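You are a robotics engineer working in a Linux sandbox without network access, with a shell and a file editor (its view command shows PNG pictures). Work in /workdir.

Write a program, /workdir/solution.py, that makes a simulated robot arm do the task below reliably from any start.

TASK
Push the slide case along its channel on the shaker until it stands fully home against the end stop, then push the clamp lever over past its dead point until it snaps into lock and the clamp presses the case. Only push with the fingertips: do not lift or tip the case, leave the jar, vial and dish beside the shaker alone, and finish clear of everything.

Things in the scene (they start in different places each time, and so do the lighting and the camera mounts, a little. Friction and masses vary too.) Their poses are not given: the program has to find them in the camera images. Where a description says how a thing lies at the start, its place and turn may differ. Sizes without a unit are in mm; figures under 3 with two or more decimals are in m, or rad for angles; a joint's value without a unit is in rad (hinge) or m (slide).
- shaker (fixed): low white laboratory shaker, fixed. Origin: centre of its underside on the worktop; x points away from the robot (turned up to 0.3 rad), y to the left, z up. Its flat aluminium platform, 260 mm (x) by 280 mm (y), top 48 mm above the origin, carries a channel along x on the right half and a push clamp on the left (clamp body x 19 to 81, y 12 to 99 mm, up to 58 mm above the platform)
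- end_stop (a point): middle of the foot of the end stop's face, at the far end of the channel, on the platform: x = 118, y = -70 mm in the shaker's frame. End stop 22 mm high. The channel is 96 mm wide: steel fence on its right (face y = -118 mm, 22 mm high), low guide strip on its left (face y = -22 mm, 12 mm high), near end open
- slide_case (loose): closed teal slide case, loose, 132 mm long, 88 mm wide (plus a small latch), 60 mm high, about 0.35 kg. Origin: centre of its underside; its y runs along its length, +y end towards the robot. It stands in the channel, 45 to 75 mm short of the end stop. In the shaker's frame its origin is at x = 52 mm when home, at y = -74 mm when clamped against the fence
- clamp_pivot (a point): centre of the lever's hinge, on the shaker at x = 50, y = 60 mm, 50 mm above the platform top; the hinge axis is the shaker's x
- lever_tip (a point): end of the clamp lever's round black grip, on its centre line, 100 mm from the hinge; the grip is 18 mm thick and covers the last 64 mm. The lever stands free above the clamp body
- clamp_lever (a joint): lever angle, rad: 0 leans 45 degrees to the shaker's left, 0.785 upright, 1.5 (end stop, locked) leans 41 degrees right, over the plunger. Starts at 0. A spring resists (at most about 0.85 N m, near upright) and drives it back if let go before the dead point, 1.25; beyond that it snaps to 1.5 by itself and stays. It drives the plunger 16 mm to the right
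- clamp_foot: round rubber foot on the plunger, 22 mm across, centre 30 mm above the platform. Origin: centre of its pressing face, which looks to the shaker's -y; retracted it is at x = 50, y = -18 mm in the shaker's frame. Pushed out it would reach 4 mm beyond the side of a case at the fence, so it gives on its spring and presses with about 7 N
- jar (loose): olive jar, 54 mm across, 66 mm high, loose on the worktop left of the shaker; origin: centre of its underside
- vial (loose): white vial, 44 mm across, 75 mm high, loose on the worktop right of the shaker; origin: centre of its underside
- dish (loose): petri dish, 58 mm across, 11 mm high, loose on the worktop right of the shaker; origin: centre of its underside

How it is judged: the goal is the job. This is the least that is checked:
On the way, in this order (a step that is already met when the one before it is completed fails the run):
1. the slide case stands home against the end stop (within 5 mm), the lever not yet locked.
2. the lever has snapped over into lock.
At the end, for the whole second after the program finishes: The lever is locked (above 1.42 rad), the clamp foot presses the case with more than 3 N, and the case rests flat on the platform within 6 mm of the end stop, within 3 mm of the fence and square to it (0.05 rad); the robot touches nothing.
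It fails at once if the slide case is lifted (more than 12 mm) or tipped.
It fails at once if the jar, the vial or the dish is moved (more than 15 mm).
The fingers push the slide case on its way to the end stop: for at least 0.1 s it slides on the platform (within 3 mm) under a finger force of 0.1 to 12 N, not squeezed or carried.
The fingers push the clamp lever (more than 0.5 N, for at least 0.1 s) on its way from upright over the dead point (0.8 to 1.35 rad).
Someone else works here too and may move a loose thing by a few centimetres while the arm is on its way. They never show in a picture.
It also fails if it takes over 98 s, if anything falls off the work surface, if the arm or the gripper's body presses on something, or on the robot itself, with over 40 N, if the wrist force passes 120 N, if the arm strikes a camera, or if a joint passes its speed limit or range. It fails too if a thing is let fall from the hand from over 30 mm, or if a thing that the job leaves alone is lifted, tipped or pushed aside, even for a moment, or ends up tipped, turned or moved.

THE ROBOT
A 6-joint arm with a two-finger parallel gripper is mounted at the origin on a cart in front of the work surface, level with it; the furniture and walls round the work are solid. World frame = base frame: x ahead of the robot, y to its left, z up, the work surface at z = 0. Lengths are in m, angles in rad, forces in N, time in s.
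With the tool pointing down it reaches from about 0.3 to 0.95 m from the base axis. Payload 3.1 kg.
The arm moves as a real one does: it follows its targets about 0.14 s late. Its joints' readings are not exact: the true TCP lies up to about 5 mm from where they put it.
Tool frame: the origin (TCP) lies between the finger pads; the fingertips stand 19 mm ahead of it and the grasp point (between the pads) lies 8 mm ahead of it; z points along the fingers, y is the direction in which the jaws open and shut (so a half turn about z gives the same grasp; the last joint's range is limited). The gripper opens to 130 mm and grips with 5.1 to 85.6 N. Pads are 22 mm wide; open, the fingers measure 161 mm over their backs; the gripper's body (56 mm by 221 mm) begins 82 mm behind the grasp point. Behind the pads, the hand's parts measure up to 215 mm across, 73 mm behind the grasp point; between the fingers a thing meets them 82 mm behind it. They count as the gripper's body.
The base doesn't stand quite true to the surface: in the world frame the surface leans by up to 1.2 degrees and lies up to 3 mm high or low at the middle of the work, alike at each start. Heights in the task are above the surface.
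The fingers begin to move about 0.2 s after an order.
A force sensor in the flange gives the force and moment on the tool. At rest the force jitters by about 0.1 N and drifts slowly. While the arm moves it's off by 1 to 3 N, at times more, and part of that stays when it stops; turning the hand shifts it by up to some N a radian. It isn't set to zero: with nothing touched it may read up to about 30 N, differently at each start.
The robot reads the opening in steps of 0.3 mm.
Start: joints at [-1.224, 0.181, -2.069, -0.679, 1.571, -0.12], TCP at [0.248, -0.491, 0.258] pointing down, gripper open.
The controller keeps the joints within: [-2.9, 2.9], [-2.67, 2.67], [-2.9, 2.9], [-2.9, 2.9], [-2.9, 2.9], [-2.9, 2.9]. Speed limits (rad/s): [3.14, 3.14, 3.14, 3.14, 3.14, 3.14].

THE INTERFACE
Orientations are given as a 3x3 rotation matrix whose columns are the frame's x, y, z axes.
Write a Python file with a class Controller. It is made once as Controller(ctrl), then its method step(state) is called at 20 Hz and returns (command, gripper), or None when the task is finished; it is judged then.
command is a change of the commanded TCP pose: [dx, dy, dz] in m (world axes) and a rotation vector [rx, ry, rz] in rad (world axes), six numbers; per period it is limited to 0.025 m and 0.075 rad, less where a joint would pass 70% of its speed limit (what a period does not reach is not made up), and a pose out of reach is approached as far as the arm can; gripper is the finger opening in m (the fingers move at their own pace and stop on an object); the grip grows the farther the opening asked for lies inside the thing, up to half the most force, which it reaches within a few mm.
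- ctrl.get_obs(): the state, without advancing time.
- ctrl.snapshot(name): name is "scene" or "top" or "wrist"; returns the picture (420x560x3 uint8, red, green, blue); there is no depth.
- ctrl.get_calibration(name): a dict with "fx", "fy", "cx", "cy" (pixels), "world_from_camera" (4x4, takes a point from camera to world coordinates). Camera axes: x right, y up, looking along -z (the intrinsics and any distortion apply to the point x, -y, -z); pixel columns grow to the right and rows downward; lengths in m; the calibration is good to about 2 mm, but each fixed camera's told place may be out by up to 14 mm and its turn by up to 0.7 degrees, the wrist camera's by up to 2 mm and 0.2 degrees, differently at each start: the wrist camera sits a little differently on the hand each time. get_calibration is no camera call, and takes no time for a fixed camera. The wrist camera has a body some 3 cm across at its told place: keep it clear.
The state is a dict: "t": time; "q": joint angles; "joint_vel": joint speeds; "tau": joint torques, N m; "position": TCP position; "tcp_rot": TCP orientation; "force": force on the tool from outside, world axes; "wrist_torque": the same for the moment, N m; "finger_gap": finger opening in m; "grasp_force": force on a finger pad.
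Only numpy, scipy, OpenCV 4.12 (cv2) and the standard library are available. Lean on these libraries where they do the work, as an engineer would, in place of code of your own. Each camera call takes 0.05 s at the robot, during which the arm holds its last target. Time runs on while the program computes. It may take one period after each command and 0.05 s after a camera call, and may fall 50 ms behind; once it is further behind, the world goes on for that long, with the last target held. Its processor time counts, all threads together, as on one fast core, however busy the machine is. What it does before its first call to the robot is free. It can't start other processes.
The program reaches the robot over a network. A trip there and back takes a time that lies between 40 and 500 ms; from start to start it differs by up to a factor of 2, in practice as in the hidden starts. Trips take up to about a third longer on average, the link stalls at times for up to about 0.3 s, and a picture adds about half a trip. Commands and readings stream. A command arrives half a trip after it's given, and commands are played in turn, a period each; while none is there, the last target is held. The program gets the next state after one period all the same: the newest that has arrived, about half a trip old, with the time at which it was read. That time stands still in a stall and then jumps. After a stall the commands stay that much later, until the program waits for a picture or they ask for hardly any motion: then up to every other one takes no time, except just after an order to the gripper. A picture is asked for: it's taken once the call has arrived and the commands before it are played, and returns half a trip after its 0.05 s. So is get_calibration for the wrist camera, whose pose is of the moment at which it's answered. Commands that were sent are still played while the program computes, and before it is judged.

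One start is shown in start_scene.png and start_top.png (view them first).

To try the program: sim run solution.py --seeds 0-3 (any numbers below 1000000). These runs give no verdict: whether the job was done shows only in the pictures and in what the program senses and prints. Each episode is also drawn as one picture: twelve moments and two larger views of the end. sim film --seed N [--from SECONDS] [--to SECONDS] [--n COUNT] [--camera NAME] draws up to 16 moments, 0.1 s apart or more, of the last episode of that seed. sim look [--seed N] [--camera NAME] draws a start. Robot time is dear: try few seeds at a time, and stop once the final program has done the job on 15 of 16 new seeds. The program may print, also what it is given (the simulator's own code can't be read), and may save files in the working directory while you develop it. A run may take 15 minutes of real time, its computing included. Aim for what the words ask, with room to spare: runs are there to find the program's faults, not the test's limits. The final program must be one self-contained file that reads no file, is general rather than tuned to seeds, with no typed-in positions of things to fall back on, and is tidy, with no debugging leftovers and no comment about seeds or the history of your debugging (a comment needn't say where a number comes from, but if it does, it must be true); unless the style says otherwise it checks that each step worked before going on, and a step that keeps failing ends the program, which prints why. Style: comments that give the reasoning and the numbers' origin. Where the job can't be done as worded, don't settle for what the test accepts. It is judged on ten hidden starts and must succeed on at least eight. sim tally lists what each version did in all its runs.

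View /workdir/start_scene.png

View /workdir/start_top.png

```bash
cd /workdir; ls -la; sim --help; sim run --help; sim look --help; sim film --help; nproc; python3 -c "import matplotlib; print(1)"
```

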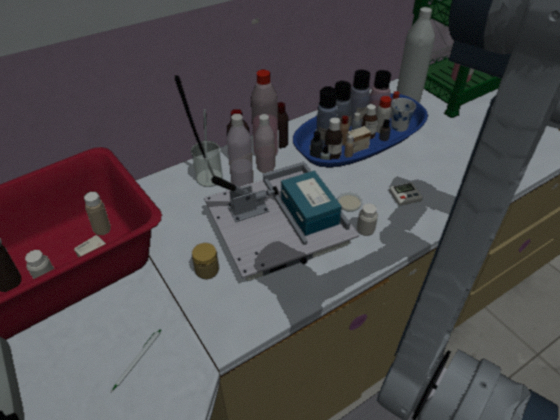

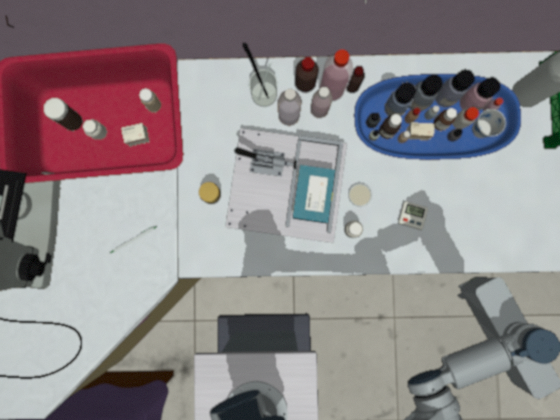

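```text
total 672
drwxr-xr-x  3 agent agent   4096 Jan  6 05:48 .
drwxr-xr-x 23 root  root    4096 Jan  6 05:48 ..
drwxr-xr-x  2 agent agent   4096 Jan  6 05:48 pics
-rw-r--r--  1 agent agent 355276 Jan  1  1970 start_scene.png
-rw-r--r--  1 agent agent 315503 Jan  1  1970 start_top.png
usage: sim [-h] {run,look,film,tally} ...

positional arguments:
  {run,look,film,tally}

options:
  -h, --help            show this help message and exit
usage: sim run [-h] [--seeds SEEDS] [--film] program

positional arguments:
  program

options:
  -h, --help     show this help message and exit
  --seeds SEEDS
  --film
usage: sim look [-h] [--seed SEED] [--camera CAMERA]

options:
  -h, --help       show this help message and exit
  --seed SEED
  --camera CAMERA
usage: sim film [-h] [--seed SEED] [--from START] [--to STOP] [--n N]
                [--camera CAMERA]

options:
  -h, --help       show this help message and exit
  --seed SEED
  --from START
  --to STOP
  --n N
  --camera CAMERA
4
Traceback (most recent call last):
  File "<string>", line 1, in <module>
    import matplotlib; print(1)
    ^^^^^^^^^^^^^^^^^
ModuleNotFoundError: No module named 'matplotlib'
```

```bash
cd /workdir; for s in 1 2 3 4 5 6; do sim look --seed $s --camera top; done; sim look --seed 1 --camera wrist; sim look --seed 1; ls pics; sim tally
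```

```text
picture: /workdir/pics/look_1.png
picture: /workdir/pics/look_2.png
picture: /workdir/pics/look_3.png
picture: /workdir/pics/look_4.png
picture: /workdir/pics/look_5.png
picture: /workdir/pics/look_6.png
picture: /workdir/pics/look_7.png
picture: /workdir/pics/look_8.png
look_1.png
look_2.png
look_3.png
look_4.png
look_5.png
look_6.png
look_7.png
look_8.png
no runs yet
```

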